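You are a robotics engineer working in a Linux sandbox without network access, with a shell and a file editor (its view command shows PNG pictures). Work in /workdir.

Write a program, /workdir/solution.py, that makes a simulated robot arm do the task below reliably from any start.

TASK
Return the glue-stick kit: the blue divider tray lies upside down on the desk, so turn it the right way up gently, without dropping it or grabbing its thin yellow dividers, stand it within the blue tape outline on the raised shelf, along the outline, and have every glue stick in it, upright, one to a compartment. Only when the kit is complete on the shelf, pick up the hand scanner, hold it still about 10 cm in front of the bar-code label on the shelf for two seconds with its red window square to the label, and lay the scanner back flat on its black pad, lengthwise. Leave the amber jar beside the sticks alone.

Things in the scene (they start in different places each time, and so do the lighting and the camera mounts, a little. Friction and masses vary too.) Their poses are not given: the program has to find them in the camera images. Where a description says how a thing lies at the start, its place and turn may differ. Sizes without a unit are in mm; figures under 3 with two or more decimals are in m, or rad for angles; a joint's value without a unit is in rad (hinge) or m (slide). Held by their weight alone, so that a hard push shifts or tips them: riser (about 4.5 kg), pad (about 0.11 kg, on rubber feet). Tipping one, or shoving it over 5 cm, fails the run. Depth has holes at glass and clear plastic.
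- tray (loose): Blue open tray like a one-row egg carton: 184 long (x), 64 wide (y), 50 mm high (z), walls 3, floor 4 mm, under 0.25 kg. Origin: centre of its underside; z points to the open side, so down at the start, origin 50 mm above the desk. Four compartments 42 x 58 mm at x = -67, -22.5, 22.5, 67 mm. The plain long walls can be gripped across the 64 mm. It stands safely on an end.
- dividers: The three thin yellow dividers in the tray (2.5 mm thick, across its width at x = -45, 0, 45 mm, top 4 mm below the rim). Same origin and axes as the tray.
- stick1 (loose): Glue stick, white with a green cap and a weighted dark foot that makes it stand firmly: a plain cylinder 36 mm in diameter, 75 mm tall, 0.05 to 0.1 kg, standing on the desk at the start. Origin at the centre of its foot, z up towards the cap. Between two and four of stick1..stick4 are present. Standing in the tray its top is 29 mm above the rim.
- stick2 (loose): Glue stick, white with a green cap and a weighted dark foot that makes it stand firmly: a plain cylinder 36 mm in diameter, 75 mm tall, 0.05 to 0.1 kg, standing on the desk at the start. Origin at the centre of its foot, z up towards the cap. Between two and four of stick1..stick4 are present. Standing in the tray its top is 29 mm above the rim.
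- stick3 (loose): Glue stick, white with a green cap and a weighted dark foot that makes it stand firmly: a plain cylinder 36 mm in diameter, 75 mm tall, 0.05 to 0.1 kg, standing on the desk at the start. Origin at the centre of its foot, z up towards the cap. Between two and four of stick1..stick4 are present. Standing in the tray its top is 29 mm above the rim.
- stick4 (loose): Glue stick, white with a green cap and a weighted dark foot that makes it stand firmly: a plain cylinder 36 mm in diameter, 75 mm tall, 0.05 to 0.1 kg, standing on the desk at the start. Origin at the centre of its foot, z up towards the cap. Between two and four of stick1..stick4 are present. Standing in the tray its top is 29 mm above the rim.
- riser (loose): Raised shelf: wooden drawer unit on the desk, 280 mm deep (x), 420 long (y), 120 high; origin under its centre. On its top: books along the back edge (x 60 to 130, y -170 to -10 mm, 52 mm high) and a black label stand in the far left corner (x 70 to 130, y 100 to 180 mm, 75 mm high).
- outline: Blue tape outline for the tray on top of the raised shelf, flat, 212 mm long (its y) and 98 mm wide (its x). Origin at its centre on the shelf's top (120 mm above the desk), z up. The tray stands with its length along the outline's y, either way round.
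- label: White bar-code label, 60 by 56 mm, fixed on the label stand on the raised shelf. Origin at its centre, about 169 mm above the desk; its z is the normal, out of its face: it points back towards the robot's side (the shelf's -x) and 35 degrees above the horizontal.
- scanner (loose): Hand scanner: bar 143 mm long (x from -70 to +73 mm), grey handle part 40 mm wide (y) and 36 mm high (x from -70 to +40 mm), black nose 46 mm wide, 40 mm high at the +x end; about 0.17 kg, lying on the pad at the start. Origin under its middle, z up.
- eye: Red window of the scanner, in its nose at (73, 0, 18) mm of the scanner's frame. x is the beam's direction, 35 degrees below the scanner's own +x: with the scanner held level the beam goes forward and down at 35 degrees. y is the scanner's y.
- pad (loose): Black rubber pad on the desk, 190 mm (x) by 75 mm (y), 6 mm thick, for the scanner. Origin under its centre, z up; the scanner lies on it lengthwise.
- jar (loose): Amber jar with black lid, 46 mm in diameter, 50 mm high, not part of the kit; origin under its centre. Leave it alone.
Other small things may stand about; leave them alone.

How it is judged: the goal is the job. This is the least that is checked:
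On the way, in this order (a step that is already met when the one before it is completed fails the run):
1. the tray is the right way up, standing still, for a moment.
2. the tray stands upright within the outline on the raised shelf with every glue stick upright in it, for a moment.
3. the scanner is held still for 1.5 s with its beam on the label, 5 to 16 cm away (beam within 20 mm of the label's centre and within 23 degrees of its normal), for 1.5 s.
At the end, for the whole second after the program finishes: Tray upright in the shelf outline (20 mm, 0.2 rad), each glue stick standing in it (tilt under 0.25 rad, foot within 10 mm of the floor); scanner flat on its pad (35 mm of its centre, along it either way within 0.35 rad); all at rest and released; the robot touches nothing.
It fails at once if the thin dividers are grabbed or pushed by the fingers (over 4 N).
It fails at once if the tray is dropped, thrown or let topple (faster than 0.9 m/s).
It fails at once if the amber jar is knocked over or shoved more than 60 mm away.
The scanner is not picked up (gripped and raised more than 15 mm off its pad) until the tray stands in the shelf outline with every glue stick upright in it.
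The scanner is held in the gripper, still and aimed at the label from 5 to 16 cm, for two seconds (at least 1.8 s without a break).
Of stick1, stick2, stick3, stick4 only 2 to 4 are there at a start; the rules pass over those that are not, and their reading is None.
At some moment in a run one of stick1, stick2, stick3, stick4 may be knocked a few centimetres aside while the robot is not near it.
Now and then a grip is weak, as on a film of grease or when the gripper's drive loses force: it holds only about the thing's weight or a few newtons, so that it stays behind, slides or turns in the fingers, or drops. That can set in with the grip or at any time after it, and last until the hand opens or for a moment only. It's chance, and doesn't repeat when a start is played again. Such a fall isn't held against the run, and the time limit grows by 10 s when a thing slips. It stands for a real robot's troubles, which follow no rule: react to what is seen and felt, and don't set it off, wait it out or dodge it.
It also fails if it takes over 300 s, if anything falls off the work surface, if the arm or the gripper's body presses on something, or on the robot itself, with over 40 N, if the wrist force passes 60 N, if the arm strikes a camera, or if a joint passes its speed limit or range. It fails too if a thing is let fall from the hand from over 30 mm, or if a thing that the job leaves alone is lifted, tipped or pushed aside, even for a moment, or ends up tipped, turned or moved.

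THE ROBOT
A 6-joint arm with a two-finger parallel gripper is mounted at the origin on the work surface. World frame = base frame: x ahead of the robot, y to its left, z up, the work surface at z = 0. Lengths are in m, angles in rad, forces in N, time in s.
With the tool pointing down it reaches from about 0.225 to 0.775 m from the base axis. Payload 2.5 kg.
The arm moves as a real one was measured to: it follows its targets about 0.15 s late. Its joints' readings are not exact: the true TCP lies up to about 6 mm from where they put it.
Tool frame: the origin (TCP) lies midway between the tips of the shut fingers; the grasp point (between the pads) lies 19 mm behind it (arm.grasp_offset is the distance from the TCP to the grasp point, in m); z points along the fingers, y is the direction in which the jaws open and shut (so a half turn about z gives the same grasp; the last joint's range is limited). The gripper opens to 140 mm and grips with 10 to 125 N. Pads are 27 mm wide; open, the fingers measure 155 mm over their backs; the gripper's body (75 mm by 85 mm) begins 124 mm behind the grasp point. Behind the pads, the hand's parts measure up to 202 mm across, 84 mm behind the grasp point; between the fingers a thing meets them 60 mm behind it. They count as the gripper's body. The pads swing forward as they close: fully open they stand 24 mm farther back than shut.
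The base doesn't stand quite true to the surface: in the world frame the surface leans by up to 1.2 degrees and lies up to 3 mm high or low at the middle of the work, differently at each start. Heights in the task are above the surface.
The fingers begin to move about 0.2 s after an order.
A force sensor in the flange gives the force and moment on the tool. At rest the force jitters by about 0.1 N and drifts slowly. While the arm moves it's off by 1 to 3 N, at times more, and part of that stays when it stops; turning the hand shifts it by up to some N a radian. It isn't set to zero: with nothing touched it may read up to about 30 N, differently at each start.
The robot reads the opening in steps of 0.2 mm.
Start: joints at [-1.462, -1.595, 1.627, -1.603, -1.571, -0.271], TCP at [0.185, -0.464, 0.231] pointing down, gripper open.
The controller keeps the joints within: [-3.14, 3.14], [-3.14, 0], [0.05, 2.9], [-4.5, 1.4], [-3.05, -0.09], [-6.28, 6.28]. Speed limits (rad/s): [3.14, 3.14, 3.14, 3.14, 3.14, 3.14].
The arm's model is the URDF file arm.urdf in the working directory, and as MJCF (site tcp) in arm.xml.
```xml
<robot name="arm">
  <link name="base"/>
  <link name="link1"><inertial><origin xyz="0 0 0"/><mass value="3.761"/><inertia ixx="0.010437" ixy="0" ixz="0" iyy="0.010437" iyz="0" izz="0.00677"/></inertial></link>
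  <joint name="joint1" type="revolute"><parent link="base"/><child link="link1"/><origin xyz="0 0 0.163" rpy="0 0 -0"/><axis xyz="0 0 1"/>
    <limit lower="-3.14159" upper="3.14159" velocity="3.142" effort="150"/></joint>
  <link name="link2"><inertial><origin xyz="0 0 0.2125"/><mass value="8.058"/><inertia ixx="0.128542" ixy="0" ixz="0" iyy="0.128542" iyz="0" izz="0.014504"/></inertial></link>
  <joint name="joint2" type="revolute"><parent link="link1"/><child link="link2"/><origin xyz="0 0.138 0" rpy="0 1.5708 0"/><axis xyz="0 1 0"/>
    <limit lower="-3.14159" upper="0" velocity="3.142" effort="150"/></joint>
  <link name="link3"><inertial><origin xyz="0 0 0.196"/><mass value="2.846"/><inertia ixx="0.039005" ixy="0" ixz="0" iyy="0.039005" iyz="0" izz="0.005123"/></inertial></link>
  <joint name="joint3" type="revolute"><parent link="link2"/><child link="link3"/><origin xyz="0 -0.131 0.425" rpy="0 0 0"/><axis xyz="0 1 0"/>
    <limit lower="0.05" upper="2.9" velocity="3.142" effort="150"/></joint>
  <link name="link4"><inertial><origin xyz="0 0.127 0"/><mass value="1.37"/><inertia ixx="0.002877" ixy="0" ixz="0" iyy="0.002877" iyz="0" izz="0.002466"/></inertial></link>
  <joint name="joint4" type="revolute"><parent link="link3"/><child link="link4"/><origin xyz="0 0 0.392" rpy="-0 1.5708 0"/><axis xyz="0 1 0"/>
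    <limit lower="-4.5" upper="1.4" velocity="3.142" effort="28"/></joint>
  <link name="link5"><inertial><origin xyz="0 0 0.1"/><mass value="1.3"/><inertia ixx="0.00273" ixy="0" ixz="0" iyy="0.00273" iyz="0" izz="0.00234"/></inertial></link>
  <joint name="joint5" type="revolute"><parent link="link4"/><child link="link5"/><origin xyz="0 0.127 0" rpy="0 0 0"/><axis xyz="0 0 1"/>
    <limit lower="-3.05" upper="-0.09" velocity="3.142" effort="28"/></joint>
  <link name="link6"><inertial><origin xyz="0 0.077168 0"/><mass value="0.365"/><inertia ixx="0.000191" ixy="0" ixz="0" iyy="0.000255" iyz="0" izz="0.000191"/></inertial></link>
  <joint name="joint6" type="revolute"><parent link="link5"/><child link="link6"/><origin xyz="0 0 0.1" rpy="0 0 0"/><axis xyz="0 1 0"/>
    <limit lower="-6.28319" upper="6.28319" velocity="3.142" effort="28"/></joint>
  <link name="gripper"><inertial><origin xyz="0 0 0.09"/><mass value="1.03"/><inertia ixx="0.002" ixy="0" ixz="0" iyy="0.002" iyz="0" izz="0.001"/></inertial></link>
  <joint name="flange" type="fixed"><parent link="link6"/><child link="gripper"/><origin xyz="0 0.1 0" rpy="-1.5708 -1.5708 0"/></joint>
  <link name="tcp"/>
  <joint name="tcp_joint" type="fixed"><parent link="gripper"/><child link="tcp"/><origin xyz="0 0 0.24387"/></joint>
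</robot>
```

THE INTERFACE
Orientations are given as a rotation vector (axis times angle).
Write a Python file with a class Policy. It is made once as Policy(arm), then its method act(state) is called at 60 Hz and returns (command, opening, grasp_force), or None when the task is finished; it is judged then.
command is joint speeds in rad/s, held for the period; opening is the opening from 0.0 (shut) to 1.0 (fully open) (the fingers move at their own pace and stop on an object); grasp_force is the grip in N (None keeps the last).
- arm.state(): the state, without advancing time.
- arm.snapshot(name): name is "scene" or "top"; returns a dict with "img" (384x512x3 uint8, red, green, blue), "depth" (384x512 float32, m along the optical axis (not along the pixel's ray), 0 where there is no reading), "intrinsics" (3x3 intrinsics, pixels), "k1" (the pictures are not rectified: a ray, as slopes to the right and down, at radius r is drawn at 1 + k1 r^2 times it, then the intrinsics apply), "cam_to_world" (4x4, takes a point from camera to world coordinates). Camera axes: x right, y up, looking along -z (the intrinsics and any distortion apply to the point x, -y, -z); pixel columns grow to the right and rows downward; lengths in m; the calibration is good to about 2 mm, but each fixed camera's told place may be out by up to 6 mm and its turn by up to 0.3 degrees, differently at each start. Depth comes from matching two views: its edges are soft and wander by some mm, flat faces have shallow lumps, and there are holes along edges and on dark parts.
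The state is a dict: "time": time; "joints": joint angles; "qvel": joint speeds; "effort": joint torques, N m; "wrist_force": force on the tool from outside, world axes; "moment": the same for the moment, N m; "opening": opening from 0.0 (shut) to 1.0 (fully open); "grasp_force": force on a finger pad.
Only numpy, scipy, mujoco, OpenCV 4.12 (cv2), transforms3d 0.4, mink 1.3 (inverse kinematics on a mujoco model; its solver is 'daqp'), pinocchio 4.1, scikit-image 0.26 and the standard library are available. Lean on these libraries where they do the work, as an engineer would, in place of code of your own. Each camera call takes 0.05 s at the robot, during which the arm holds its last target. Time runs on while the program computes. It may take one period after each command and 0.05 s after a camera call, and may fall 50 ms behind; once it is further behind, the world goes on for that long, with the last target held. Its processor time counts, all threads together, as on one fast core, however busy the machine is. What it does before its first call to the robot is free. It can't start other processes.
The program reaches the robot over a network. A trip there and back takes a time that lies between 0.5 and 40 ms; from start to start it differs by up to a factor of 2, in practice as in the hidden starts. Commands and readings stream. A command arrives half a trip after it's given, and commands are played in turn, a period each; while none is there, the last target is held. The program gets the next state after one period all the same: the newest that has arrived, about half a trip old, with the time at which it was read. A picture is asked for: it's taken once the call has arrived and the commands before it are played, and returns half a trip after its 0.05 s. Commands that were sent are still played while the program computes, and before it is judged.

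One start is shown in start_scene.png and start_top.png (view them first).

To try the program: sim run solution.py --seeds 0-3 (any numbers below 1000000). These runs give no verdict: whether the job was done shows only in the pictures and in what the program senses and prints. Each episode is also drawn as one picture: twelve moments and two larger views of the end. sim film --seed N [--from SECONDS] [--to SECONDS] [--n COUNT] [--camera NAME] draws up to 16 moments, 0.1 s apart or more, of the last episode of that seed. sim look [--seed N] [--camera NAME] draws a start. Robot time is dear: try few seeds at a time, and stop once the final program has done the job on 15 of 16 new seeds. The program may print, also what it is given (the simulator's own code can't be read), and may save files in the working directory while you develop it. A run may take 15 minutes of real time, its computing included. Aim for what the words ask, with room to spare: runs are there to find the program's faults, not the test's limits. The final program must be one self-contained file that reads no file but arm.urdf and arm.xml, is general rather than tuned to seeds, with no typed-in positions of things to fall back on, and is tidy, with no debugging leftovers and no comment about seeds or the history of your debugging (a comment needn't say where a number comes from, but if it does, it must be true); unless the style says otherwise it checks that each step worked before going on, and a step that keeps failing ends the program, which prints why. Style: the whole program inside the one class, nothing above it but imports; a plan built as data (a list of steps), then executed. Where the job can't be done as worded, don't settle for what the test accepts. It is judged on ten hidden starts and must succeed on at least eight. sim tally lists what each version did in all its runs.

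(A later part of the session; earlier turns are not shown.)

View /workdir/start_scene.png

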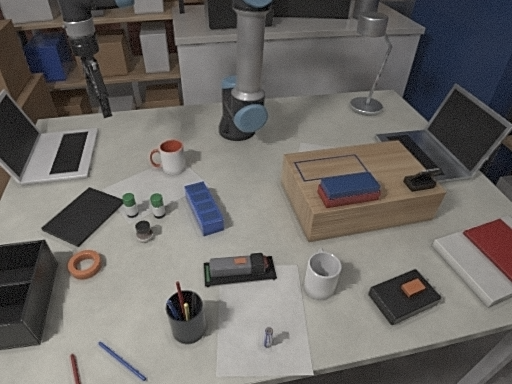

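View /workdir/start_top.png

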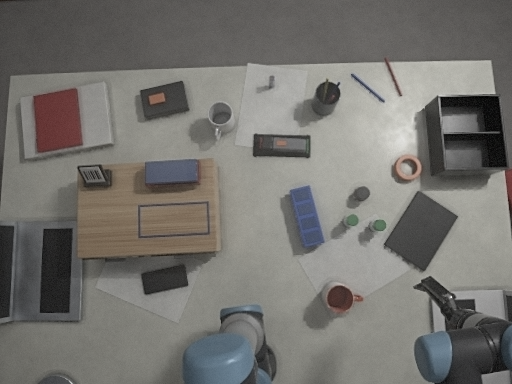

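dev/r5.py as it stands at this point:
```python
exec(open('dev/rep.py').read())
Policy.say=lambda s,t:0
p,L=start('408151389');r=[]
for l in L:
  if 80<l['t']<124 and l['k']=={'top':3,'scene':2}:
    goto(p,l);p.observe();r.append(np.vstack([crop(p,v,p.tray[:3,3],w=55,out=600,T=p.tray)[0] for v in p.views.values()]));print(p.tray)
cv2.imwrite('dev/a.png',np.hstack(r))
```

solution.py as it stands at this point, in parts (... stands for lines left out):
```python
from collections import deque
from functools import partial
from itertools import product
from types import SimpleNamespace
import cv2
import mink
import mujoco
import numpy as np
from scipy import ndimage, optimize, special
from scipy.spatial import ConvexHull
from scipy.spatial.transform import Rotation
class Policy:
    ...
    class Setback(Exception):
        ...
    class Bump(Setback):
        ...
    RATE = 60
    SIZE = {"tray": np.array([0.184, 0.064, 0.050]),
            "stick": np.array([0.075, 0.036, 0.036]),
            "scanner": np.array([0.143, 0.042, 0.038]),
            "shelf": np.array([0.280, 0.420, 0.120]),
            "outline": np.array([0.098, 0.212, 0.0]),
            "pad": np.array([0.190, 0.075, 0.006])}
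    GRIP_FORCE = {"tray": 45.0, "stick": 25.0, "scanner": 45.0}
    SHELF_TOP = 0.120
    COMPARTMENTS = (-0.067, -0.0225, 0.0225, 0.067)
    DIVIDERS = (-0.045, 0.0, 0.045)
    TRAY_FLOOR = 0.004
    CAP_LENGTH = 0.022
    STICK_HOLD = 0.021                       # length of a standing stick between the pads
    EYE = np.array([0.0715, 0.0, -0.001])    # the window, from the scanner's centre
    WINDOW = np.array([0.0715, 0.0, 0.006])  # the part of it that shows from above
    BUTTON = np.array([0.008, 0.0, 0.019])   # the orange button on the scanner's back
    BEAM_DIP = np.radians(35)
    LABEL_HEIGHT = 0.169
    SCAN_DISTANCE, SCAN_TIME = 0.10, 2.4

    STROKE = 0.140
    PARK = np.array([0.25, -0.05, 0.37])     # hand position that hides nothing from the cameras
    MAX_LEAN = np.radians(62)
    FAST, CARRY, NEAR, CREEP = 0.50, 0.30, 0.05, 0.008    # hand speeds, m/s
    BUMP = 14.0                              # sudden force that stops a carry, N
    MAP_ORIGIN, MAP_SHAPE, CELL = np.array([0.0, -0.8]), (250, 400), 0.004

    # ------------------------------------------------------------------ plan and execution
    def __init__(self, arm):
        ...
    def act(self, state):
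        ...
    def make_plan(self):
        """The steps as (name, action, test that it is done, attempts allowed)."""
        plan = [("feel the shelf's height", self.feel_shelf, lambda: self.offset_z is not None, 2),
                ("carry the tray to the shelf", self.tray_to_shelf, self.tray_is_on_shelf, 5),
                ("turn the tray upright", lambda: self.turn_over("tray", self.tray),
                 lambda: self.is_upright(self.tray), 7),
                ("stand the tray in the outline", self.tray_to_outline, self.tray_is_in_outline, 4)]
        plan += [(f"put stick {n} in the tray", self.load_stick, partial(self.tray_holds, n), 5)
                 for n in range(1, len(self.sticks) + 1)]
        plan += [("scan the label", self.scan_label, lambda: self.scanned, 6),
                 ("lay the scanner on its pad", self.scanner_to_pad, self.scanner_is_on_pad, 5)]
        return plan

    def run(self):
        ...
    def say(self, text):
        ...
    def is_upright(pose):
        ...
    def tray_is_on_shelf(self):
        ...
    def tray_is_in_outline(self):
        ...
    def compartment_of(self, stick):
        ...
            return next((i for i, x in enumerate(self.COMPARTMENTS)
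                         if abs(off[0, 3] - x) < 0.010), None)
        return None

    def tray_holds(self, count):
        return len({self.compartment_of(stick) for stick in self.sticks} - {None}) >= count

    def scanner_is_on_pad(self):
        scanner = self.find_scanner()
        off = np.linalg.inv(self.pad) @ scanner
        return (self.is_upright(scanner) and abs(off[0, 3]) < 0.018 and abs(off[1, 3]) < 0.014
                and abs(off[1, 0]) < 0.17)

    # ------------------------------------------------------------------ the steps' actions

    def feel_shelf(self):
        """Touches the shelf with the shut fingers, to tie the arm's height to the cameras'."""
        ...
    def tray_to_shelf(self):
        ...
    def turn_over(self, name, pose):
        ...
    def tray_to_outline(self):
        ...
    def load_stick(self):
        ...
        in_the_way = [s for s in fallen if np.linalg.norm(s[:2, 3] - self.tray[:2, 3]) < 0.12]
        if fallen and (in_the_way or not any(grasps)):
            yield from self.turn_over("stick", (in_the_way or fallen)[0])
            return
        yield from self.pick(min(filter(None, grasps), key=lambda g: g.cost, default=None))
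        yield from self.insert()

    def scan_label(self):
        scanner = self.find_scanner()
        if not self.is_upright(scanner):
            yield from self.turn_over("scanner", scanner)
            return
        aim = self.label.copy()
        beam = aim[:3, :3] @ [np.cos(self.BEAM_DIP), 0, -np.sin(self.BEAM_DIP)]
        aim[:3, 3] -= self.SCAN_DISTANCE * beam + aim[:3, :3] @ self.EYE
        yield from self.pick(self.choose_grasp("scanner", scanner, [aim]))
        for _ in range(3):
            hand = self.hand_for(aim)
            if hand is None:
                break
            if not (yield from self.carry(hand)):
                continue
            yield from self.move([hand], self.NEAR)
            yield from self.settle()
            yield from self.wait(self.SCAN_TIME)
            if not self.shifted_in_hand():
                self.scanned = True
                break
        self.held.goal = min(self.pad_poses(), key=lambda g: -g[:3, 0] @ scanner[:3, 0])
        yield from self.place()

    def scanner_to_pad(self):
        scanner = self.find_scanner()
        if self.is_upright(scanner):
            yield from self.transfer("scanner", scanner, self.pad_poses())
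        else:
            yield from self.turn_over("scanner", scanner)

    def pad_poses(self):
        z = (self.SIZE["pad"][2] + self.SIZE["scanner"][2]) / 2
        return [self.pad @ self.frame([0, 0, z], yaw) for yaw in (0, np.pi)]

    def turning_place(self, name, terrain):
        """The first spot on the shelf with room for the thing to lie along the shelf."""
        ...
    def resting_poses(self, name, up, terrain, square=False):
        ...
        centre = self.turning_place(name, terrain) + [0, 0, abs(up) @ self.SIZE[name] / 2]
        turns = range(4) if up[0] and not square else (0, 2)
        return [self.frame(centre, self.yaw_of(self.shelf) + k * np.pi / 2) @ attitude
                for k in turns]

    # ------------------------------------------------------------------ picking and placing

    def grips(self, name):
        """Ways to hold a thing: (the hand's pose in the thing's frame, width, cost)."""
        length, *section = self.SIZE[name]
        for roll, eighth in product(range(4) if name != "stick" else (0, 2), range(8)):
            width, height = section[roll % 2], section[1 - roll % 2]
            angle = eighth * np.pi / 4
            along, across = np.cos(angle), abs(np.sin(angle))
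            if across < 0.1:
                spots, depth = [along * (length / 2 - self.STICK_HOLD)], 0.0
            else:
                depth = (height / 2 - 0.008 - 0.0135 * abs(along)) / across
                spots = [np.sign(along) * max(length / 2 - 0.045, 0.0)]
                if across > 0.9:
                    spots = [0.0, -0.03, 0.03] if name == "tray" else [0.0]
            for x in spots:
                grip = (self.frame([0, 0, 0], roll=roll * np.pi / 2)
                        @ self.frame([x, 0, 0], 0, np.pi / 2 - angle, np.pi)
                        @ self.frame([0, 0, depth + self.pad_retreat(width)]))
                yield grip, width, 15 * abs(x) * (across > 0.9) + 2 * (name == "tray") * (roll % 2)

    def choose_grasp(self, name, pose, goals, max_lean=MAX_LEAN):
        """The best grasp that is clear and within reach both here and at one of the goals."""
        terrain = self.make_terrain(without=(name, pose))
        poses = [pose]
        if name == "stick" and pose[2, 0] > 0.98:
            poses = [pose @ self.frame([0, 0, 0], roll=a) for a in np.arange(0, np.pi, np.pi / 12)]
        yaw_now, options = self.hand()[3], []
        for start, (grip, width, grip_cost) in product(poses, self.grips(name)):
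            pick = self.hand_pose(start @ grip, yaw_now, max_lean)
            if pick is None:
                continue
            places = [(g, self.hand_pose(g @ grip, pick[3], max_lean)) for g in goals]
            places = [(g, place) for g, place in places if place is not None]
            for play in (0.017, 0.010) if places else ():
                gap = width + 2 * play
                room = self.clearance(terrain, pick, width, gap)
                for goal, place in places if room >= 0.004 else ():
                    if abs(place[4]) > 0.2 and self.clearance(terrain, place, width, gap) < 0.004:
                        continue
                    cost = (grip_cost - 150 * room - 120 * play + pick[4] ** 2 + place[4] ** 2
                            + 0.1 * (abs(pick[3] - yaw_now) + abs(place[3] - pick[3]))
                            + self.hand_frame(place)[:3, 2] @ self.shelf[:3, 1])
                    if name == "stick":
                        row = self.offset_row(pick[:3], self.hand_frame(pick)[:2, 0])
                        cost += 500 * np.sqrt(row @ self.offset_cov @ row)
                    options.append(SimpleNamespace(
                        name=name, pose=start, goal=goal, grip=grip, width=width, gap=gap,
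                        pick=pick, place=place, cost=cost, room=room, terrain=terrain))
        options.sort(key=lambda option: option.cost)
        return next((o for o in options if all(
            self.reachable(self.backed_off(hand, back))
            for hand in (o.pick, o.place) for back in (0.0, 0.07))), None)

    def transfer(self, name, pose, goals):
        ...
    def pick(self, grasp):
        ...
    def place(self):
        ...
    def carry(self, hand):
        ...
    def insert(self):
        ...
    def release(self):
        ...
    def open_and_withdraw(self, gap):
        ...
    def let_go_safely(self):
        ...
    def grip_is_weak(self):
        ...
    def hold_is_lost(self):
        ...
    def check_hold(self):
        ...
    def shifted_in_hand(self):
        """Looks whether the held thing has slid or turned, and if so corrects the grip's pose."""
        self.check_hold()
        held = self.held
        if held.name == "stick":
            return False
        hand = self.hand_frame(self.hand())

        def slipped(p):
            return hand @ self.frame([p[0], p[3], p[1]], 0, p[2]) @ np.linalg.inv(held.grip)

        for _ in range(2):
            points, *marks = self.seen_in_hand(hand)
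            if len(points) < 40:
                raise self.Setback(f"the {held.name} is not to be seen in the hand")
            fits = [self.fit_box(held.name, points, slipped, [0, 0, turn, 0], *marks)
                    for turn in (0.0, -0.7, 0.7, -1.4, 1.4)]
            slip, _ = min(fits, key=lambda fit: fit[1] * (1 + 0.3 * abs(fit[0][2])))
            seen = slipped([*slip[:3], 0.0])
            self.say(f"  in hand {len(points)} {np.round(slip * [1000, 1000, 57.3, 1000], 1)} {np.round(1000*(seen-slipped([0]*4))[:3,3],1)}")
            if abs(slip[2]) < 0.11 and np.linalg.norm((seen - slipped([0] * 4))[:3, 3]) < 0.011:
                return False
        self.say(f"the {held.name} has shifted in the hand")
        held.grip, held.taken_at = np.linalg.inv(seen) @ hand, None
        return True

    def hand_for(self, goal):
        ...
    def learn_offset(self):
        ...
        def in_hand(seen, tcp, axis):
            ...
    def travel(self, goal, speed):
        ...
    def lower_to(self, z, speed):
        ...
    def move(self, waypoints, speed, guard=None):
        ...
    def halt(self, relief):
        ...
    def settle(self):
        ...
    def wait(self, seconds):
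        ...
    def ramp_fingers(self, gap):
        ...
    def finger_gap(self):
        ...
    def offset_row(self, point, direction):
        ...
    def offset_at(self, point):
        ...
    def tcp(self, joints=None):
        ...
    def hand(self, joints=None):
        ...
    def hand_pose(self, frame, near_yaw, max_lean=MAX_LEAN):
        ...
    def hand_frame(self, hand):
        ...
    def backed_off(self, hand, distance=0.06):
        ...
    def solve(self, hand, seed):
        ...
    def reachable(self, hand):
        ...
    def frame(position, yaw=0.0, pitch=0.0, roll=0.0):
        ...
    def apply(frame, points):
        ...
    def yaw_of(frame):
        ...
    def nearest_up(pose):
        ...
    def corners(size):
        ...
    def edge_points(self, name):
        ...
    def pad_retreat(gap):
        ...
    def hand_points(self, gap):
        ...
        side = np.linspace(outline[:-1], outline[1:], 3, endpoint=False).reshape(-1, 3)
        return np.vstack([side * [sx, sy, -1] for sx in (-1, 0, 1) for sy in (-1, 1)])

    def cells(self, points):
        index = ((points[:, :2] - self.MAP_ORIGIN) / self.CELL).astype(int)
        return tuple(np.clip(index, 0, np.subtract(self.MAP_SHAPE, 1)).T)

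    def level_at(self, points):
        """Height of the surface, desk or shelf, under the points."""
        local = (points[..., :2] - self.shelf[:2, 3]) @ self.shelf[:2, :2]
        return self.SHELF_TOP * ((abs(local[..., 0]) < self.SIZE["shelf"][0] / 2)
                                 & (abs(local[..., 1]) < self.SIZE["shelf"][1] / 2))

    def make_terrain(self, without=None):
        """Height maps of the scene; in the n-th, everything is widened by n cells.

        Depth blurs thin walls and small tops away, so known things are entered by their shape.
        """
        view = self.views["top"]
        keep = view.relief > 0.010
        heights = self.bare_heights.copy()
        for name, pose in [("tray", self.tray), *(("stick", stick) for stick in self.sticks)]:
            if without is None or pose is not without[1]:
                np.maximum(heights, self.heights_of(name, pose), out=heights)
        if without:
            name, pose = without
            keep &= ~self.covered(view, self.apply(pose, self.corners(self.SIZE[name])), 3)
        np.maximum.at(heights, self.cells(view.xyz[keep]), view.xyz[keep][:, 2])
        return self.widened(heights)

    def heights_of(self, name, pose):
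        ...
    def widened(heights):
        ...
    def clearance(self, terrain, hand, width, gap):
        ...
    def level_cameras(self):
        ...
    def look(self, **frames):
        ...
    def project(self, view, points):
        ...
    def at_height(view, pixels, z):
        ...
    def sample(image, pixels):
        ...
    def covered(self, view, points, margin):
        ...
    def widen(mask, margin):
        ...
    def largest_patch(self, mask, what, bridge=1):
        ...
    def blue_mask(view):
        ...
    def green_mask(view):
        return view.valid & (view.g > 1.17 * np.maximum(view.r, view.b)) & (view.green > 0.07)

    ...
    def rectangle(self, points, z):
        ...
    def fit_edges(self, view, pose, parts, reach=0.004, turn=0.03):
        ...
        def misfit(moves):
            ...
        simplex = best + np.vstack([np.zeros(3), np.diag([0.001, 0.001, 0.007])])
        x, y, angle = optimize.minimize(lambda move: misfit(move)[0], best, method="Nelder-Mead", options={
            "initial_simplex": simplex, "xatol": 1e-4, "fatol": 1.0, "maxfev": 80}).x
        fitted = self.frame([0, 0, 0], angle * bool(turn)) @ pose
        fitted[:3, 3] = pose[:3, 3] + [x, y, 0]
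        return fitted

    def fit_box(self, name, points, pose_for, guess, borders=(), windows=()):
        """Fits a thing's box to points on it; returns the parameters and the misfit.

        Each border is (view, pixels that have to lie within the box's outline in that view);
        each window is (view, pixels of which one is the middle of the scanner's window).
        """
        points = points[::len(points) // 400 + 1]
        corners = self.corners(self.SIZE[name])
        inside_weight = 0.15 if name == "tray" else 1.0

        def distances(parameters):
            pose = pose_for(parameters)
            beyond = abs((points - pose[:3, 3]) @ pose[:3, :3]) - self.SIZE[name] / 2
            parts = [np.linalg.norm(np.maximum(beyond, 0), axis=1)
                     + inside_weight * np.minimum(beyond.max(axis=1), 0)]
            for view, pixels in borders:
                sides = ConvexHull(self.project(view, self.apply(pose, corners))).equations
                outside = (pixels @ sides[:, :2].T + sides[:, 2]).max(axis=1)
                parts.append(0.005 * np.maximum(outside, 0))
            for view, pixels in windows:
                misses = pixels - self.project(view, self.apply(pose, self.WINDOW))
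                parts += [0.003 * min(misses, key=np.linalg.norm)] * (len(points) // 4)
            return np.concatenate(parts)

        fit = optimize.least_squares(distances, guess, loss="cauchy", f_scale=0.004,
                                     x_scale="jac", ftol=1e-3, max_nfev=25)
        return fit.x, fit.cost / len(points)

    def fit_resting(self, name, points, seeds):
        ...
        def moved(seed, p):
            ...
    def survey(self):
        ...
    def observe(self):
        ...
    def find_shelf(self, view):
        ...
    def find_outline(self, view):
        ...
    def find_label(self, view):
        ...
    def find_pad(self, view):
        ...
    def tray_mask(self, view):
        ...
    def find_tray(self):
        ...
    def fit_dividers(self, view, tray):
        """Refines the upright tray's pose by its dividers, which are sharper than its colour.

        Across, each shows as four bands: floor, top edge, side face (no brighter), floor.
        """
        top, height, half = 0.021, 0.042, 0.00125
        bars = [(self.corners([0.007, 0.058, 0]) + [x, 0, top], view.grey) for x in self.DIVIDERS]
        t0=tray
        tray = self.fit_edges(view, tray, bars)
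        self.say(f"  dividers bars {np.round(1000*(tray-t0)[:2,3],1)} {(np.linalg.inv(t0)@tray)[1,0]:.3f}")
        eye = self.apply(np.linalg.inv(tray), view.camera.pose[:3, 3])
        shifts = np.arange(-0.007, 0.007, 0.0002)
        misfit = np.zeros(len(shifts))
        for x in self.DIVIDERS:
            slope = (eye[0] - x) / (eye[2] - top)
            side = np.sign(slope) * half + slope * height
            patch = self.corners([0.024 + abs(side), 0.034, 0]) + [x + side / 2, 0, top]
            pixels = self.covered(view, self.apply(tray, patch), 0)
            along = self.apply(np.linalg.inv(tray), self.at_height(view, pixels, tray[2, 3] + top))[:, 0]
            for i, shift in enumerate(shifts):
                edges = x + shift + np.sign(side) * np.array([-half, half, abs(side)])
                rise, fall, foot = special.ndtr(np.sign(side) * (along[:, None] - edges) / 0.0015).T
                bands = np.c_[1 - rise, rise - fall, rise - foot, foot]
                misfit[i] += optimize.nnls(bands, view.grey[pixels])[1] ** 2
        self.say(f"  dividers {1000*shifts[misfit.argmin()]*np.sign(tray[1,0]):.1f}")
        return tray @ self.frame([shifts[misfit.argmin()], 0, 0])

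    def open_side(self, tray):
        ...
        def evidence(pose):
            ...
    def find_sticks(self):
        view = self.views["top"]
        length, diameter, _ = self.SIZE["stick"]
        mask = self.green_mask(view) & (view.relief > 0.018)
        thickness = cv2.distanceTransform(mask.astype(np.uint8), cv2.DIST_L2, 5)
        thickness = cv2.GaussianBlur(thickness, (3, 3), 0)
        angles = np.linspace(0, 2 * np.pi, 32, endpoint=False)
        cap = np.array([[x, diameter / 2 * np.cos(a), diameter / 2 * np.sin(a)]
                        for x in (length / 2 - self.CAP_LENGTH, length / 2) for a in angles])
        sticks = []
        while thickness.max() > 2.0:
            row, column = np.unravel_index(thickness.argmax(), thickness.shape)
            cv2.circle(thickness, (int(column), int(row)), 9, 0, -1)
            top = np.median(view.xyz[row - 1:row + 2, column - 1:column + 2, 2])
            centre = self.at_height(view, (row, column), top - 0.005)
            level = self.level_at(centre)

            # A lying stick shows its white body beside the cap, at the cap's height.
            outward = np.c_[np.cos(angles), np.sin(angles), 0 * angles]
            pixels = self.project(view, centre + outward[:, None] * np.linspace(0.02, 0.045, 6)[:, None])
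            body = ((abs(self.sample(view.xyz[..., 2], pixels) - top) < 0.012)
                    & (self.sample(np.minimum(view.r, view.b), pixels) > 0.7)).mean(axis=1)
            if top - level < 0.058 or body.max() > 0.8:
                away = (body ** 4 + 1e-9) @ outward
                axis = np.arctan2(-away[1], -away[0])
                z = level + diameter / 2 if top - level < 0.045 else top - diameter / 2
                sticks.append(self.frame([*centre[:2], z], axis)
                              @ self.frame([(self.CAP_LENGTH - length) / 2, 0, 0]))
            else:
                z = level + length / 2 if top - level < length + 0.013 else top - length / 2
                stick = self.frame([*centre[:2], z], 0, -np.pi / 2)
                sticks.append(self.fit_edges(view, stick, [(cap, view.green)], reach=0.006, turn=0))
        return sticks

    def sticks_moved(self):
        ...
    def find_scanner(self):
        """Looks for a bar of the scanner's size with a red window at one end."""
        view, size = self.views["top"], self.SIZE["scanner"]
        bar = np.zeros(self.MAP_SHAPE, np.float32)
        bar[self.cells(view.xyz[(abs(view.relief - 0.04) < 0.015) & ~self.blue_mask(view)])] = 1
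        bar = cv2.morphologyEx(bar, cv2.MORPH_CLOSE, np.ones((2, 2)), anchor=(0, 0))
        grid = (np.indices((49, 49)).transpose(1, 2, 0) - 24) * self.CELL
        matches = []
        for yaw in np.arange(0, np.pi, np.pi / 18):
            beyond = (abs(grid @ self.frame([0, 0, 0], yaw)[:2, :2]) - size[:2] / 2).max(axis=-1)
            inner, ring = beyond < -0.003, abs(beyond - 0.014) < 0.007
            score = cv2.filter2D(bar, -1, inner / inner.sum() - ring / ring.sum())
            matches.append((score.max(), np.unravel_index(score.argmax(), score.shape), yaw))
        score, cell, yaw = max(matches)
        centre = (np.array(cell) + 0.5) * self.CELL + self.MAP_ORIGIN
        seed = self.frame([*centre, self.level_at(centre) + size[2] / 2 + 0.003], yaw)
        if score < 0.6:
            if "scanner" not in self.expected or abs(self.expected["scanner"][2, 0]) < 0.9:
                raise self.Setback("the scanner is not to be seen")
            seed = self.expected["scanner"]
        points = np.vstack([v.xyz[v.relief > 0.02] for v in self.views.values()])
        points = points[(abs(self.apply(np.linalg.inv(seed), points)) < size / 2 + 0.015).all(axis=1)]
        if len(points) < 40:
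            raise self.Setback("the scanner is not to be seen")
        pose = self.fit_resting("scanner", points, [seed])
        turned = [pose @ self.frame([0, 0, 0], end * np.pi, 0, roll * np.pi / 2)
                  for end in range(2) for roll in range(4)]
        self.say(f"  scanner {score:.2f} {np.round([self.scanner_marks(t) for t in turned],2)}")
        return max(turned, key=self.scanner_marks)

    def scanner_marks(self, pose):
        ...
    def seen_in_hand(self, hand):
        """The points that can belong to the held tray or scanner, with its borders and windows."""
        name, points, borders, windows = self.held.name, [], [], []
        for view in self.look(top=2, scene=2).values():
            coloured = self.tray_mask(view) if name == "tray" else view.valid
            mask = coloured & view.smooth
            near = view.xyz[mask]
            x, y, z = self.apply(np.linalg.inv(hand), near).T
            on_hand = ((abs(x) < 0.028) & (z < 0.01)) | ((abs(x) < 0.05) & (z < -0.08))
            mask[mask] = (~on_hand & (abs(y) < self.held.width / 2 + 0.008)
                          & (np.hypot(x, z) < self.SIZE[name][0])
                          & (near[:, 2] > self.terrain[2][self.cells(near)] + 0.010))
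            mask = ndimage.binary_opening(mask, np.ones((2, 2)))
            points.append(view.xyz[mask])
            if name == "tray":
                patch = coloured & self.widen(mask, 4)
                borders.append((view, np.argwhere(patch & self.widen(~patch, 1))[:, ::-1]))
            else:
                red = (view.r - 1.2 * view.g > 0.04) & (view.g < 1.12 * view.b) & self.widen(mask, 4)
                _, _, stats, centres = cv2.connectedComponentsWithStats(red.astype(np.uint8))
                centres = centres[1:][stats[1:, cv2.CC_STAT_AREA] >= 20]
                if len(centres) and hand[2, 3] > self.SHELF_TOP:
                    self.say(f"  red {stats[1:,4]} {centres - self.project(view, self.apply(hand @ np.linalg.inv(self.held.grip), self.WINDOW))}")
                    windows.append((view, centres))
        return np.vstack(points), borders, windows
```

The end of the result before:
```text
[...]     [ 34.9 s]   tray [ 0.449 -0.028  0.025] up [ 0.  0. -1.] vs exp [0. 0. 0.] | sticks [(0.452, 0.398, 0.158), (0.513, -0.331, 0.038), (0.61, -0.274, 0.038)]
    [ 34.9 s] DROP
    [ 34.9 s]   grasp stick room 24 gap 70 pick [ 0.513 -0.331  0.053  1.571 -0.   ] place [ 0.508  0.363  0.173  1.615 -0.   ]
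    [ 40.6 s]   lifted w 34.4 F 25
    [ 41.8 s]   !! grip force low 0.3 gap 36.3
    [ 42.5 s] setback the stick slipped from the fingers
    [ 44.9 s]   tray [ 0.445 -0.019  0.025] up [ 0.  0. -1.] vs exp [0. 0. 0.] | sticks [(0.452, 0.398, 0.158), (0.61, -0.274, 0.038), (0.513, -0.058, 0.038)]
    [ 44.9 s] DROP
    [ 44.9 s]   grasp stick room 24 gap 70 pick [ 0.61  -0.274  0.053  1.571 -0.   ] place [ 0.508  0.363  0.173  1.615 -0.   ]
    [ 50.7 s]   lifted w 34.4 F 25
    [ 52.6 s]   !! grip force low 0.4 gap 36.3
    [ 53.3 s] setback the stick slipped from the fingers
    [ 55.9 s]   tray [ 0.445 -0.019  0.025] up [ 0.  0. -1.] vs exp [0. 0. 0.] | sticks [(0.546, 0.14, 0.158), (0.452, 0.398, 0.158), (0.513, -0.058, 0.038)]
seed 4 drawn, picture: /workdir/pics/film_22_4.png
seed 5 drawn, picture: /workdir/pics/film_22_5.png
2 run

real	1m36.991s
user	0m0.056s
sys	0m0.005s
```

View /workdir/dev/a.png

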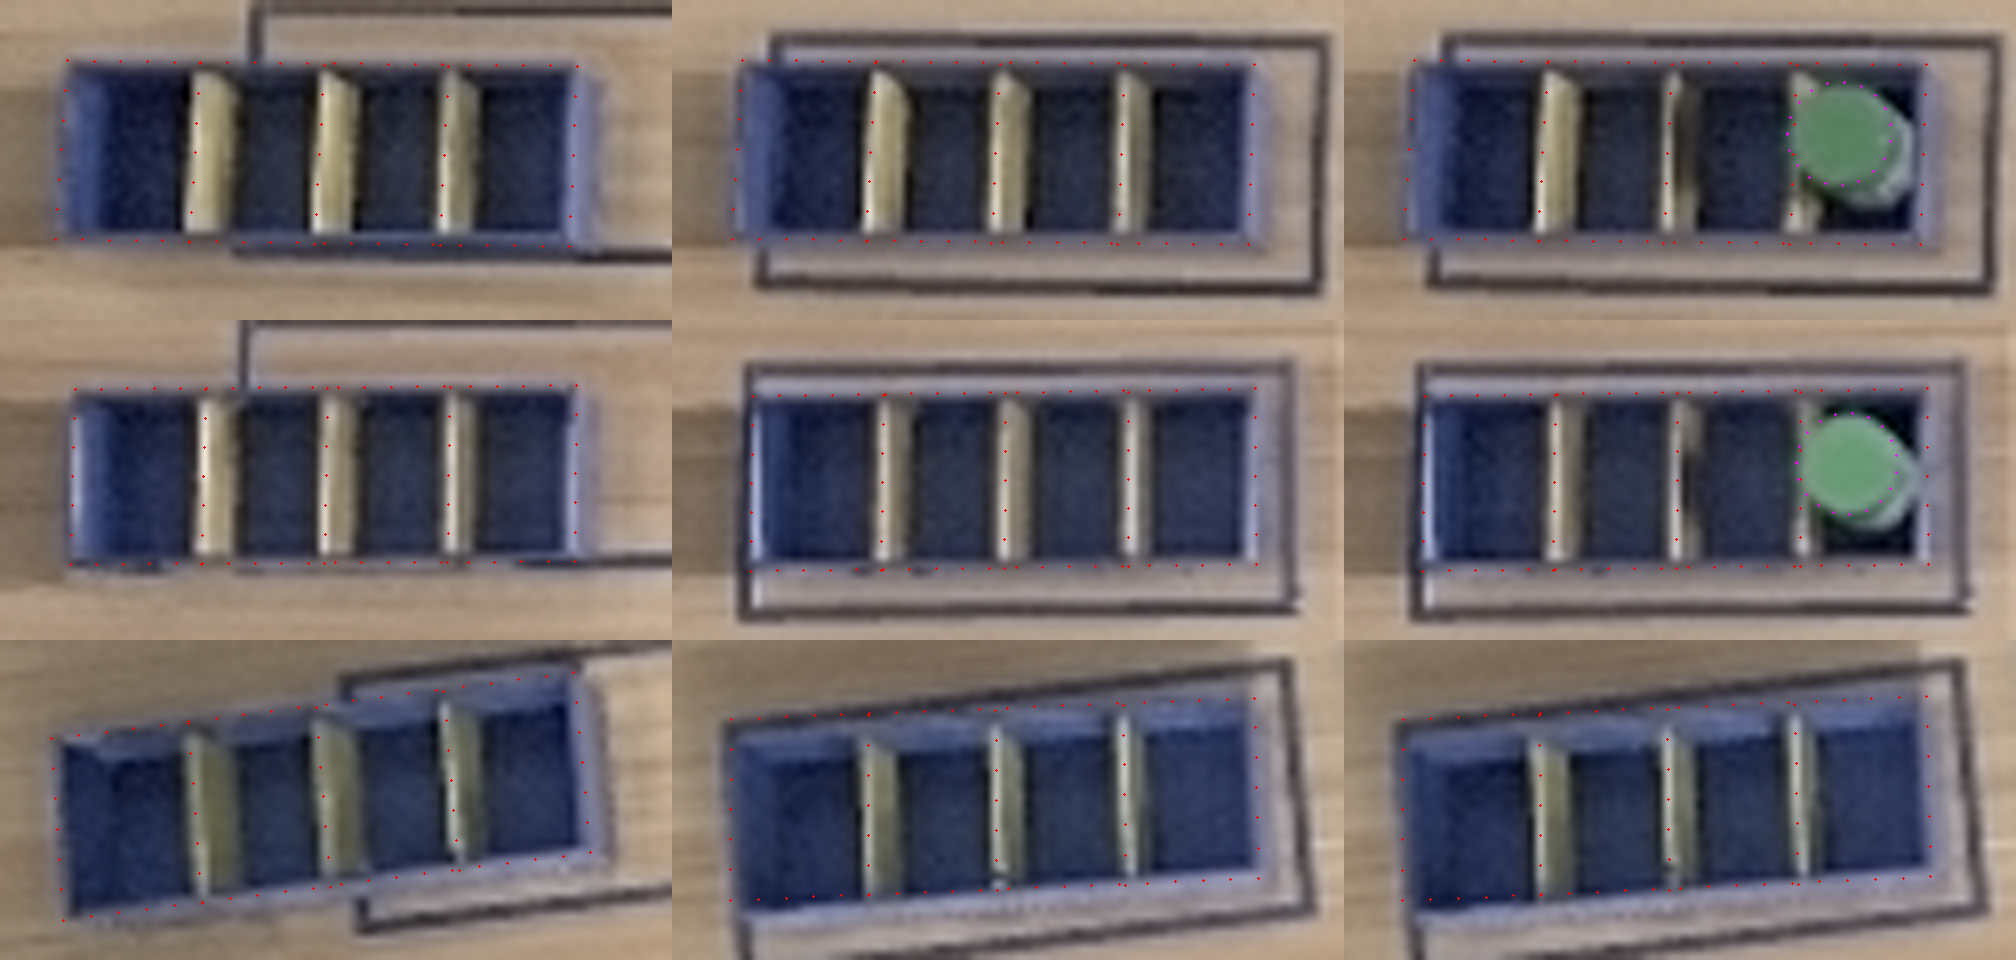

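```bash
cd /workdir; cat > dev/r10.py <<'E'
exec(open('dev/rep.py').read())
Policy.say=lambda s,t:0
ims=[]
for a in sys.argv[1:]:
  id,t=a.split(':');p,L=start(id);l=min([l for l in L if l['k']=={'top':3,'scene':2}],key=lambda l:abs(l['t']-float(t)));goto(p,l);p.observe()
  ims.append(np.hstack([draw(p),draw(p,'scene',box=(110,290,110,410))]));print(p.shelf[:2],[s[:3,[0,3]].T.ravel() for s in p.sticks])
cv2.imwrite('dev/a.png',np.vstack(ims))
E
python3 dev/r10.py 275965030:29 275549752:19 275549752:56
```

View /workdir/dev/a.png

```text
[[ 1.     -0.0002  0.      0.5076]
 [ 0.0002  1.      0.      0.2598]] [array([ 0.    ,  0.    ,  1.    ,  0.5801, -0.2309,  0.0375]), array([ 0.    ,  0.    ,  1.    ,  0.6536, -0.2688,  0.0375]), array([ 0.    ,  0.    ,  1.    ,  0.3875, -0.1163,  0.0375]), array([0.9827, 0.1851, 0.    , 0.5669, 0.0271, 0.018 ])]
[[ 0.999  -0.0446  0.      0.516 ]
 [ 0.0446  0.999   0.      0.2928]] [array([ 0.    ,  0.    ,  1.    ,  0.5125, -0.331 ,  0.0375]), array([ 0.    ,  0.    ,  1.    ,  0.61  , -0.2738,  0.0375]), array([ 0.242 ,  0.9703,  0.    ,  0.4659, -0.2432,  0.018 ])]
[[ 0.999  -0.0446  0.      0.516 ]
 [ 0.0446  0.999   0.      0.2928]] [array([0.    , 0.    , 1.    , 0.5461, 0.1397, 0.1575]), array([0.    , 0.    , 1.    , 0.4523, 0.3982, 0.1575]), array([ 0.    ,  0.    ,  1.    ,  0.5135, -0.058 ,  0.0375])]
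```

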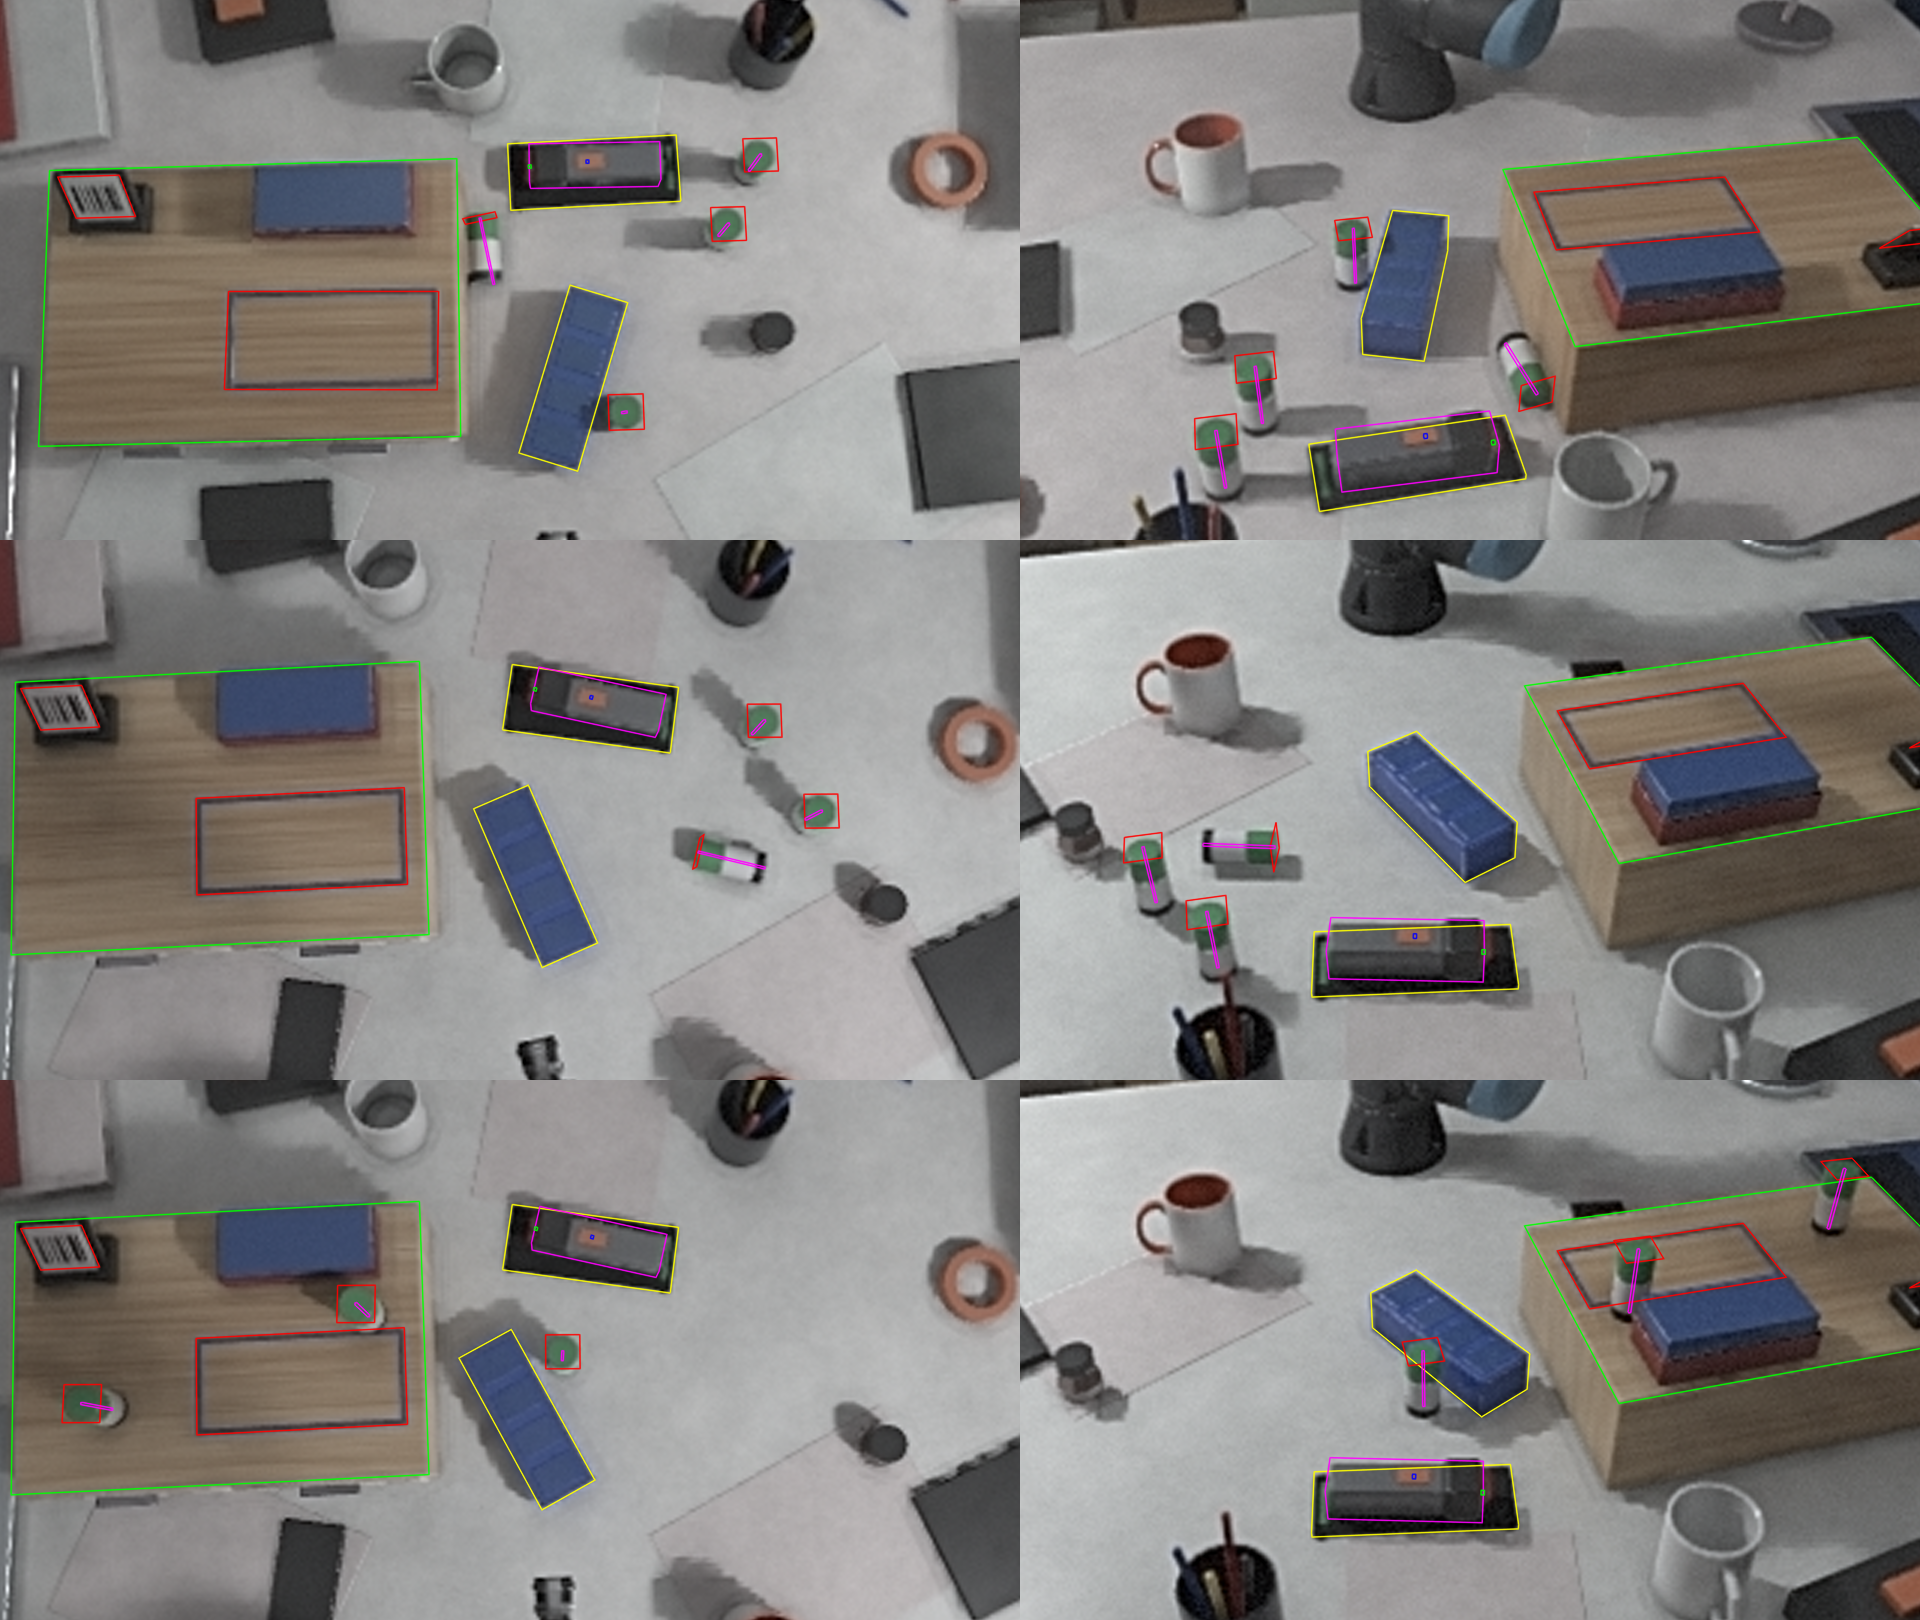

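```bash
cd /workdir; python3 - <<'E'
exec(open('dev/ed.py').read())
between("        t0=tray\n","        eye = self.apply","        tray = self.fit_edges(view, tray, bars, turn=0)\n")
# drop window from the box fit
rep(", borders=(), windows=()):",", borders=()):")
rep("""in that view);
        each window is (view, pixels of which one is the middle of the scanner's window).
""","in that view).\n")
between("            for view, pixels in windows:","            return np.concatenate(parts)","")
rep("name, points, borders, windows = self.held.name, [], [], []","name, points, borders = self.held.name, [], []")
between("            else:\n                red = ",None,'''        return np.vstack(points), borders

    def window_shows_at(self, scanner):
        """Whether the red window is seen where this pose of the scanner puts it."""
        view = self.look(scene=2)["scene"]
        miss = self.spot_miss(view, view.r - 1.2 * view.g - abs(view.g - view.b),
                              self.apply(scanner, self.WINDOW))
        self.say(f"  window {miss}")
        return miss is not None and abs(miss[0]) < 4.0 and abs(miss[1]) < 2.5

    def spot_miss(self, view, image, point):
        """Pixels from where the point projects to the middle of a bright spot near it, or None."""
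        offsets = np.mgrid[-9:10, -9:10].reshape(2, -1).T
        values = self.sample(image, self.project(view, point) + offsets)
        if values.max() < 0.05:
            return None
        return np.average(offsets, axis=0, weights=np.maximum(values - values.max() / 2, 0))
''')
rep("with its borders and windows.","and the tray's borders.")
rep("points, *marks = self","points, borders = self");rep("[0, 0, turn, 0], *marks)","[0, 0, turn, 0], borders)")
rep("BUTTON = np.array([0.008, 0.0, 0.019])  ","BUTTON = np.array([0.0115, 0.0, 0.018]) ")
rep("""        return max(turned, key=self.scanner_marks)
""","""        pose = max(turned, key=self.scanner_marks)
        button = self.apply(pose, self.BUTTON)
        miss = self.spot_miss(view, view.r - view.b, button)
        if self.is_upright(pose) and miss is not None:
            per_metre = (self.project(view, button + 0.001 * np.eye(3)[:2]) - self.project(view, button)) / 0.001
            self.say(f"  button {np.round(1000*miss @ np.linalg.inv(per_metre) @ pose[:2,:2],1)}")
            pose[:2, 3] += miss @ np.linalg.inv(per_metre)
        return pose
""")
between("    def scan_label","    def pad_poses",'''    def scan_label(self):
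        """Holds the scanner level before the label, then lays it back on its pad."""
        scanner, aim = self.find_scanner(), self.label.copy()
        beam = aim[:3, :3] @ [np.cos(self.BEAM_DIP), 0, -np.sin(self.BEAM_DIP)]
        aim[:3, 3] -= self.SCAN_DISTANCE * beam + aim[:3, :3] @ self.EYE
        yield from self.pick(self.choose_grasp("scanner", scanner, [aim]))
        yield from self.travel(self.held.place, self.CARRY)
        yield from self.move([self.held.place], self.NEAR)
        yield from self.settle()
        aimed = self.window_shows_at(aim)
        yield from self.wait(self.SCAN_TIME)
        self.check_hold()
        self.scanned = self.window_shows_at(aim) and aimed
        if not self.scanned:
            self.say("the scanner's window is not where it should be")
            self.shifted_in_hand()
        self.held.goal = max(self.pad_poses(), key=lambda goal: goal[:3, 0] @ scanner[:3, 0])
        yield from self.place()

    def scanner_to_pad(self):
        yield from self.transfer("scanner", self.find_scanner(), self.pad_poses())

''')
rep('''        plan += [("scan the label", self.scan_label, lambda: self.scanned, 6),
                 ("lay the scanner on its pad", self.scanner_to_pad, self.scanner_is_on_pad, 5)]''',
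'''        plan += [("turn the scanner face up", lambda: self.turn_over("scanner", self.find_scanner()),
                  lambda: self.is_upright(self.find_scanner()), 5),
                 ("scan the label", self.scan_label, lambda: self.scanned, 4),
                 ("lay the scanner on its pad", self.scanner_to_pad, self.scanner_is_on_pad, 4)]''')
between("    def scanner_is_on_pad","    # ----",'''    def scanner_is_on_pad(self):
        off = np.linalg.inv(self.pad) @ self.find_scanner()
        return abs(off[0, 3]) < 0.018 and abs(off[1, 3]) < 0.014 and abs(off[1, 0]) < 0.17

''')
between("    def grips(self","    def choose_grasp",'''    def grips(self, name):
        """Ways to hold a thing: (the hand's pose in the thing's frame, width, cost)."""
        length, *section = self.SIZE[name]

        def grip(turn, spot, angle, width, depth):
            """The jaws along `turn`'s y; the hand comes in at an angle to its x, past the spot."""
            return (turn @ self.frame(spot, 0, np.pi / 2 - angle, np.pi)
                    @ self.frame([0, 0, depth + self.pad_retreat(width)]))

        for roll in (0, 2) if name == "stick" else range(4):
            turn = self.frame([0, 0, 0], roll=roll * np.pi / 2)
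            width, height = section[roll % 2], section[1 - roll % 2]
            cost = 2.0 if name == "tray" and roll % 2 else 0.0
            for end, aside in product((1, -1), (0.0, -0.005, 0.005)):
                spot = [end * (length / 2 - self.END_HOLD), 0, aside]
                yield grip(turn, spot, np.arccos(end), width, 0.0), width, cost + 200 * abs(aside)
            for side, x in product((1, -1), (0.0, -0.03, 0.03) if name == "tray" else (0.0,)):
                depth = height / 2 - 0.008
                yield grip(turn, [x, 0, 0], side * np.pi / 2, width, depth), width, cost + 15 * abs(x)
            for angle in np.pi / 4 * np.array([1, 3, 5, 7]):
                spot = [np.sign(np.cos(angle)) * max(length / 2 - 0.045, 0.0), 0, 0]
                depth = (height / 2 - 0.008) * np.sqrt(2) - self.PAD_WIDTH / 2
                yield grip(turn, spot, angle, width, depth), width, cost
        if name == "stick":
            for yaw, aside in product((np.pi / 2, -np.pi / 2), (0.0, -0.011, 0.011)):
                yield (grip(self.frame([0, 0, 0], yaw), [aside, 0, 0], np.pi / 2, length, 0.008),
                       length, 1.0 + 30 * abs(aside))

''')
rep("    STICK_HOLD = 0.021                       # length of a standing stick between the pads\n","    END_HOLD = 0.021                         # length of a standing thing between the pads\n")
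rep("    STROKE = 0.140\n","    STROKE, PAD_WIDTH = 0.140, 0.027\n")
rep("for play in (0.017, 0.010) if places","for play in (0.017, 0.011, 0.006) if places")
rep("""                    cost = (grip_cost - 150 * room - 120 * play + pick[4] ** 2 + place[4] ** 2
""","""                    cost = (grip_cost - 200 * min(room, play) - 50 * (room + play)
                            + pick[4] ** 2 + place[4] ** 2
""")
rep("""                        pick=pick, place=place, cost=cost, room=room, terrain=terrain))
""","""                        pick=pick, place=place, cost=cost, room=room, terrain=terrain))
                if room >= play:
                    break
""")
rep('''    def level_at(self, points):
        """Height of the surface, desk or shelf, under the points."""''','''    def level_at(self, points, margin=0.0):
        """Height of the surface, desk or shelf (widened by a margin), under the points."""''')
rep('''[0] / 2)
                                 & (abs(local[..., 1]) < self.SIZE["shelf"][1] / 2))''','''[0] / 2 + margin)
                                 & (abs(local[..., 1]) < self.SIZE["shelf"][1] / 2 + margin))''')
rep("        keep = view.relief > 0.010\n","        keep = view.valid & (view.xyz[..., 2] > self.level_at(view.xyz, margin=0.010) + 0.010)\n")
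rep("(view.g > 1.17 * np.maximum(view.r, view.b)) & (view.green > 0.07)","(view.g > 1.06 * np.maximum(view.r, view.b)) & (view.green > 0.08)")
rep("            cv2.circle(thickness","            self.say(f'  cap {thickness.max():.1f} {view.green[row,column]:.2f} {view.grey[row,column]:.2f}')\n            cv2.circle(thickness")
rep("while thickness.max() > 2.0:","while thickness.max() > 1.0:")
save()
E
cat > dev/r11.py <<'E'
exec(open('dev/rep.py').read())
out=[]
Policy.say=lambda s,t:out.append(t) if 'cap' in t else print(t) if 'button' in t or 'window' in t else 0
for id in '871918171 872018014 408151389 275965030 275549752 72150851'.split():
  p,L=start(id)
  for l in L[2:]:
    goto(p,l)
    if l['k']=={'top':3,'scene':2} and l['t']<140: p.observe()
    if l['held'] and l['held']['name']=='scanner' and p.hand()[2]>.2:
        p.arm.buf=p.arm.buf[2:];p.window_shows_at(p.hand_frame(p.hand())@np.linalg.inv(p.held.grip))
  if id=='275965030':
    s=[s for s in p.sticks if s[2,0]<.5][0];t=time.process_time();g=p.choose_grasp('stick',s,p.resting_poses('stick',p.nearest_up(s),p.terrain,True));print(g and (g.room,g.gap,g.pick,g.place),time.process_time()-t)
    s=p.sticks[0];t=time.process_time();g=p.choose_grasp('stick',s,p.resting_poses('stick',p.nearest_up(s),p.terrain,True),.1);print(g and (g.room,g.gap,g.pick,g.place),time.process_time()-t)
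a=np.array(sorted([float(x) for x in o.split()[1:]] for o in out));print(len(a),a[:25].T,a[:,1].min(),a[:,2].max())
E
OMP_NUM_THREADS=1 python3 dev/r11.py; python3 dev/off.py | grep -e button -e cap | sort | uniq | head -40
```

```text
  button [-4.7 -1.3]
  window [-1.2924 -0.4804]
  window [-1.2617 -0.4123]
  button [-9.2 -1.4]
  window [-1.3675 -0.8146]
  window [-1.2589 -1.0016]
  button [-10.1  -0.9]
  button [-1.6  0.2]
(np.float64(0.004), np.float64(0.109), array([ 0.5638,  0.0161,  0.0047, -1.5038, -0.    ]), array([ 0.4636,  0.3698,  0.1247,  0.0002, -0.    ])) 0.04484699599999864
(np.float64(0.024), np.float64(0.07), array([ 0.6532, -0.2688,  0.0533, -1.309 , -0.    ]), array([ 0.4526,  0.3698,  0.1733, -1.5706, -0.    ])) 0.10013466799999904
  button [-4.6  0.3]
  button [-5.2  0.8]
162 [[3.2  3.2  3.3  3.5  3.5  3.6  3.7  3.9  3.9  4.3  4.4  4.6  4.6  4.7  4.7  4.8  4.9  4.9  5.   5.   5.   5.   5.   5.   5.  ]
 [0.19 0.19 0.19 0.19 0.2  0.19 0.21 0.21 0.22 0.2  0.21 0.21 0.22 0.22 0.22 0.25 0.21 0.22 0.21 0.21 0.21 0.21 0.21 0.21 0.21]
 [0.61 0.61 0.64 0.61 0.62 0.61 0.6  0.59 0.63 0.56 0.6  0.6  0.6  0.6  0.6  0.74 0.59 0.62 0.57 0.57 0.58 0.58 0.58 0.59 0.59]] 0.16 0.75
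[  0.0 s]   button [-10.5  -1.1]
[  0.0 s]   cap 5.2 0.25 0.74
[  0.0 s]   cap 5.3 0.25 0.68
[  0.0 s]   cap 5.4 0.26 0.69
Traceback (most recent call last):
  File "/workdir/dev/off.py", line 25, in <module>
    g=p.choose_grasp('tray',p.tray,p.resting_poses('tray',p.nearest_up(p.tray)));t2=time.process_time()
                                   ~~~~~~~~~~~~~~~^^^^^^^^^^^^^^^^^^^^^^^^^^^^^
TypeError: Policy.resting_poses() missing 1 required positional argument: 'terrain'
```

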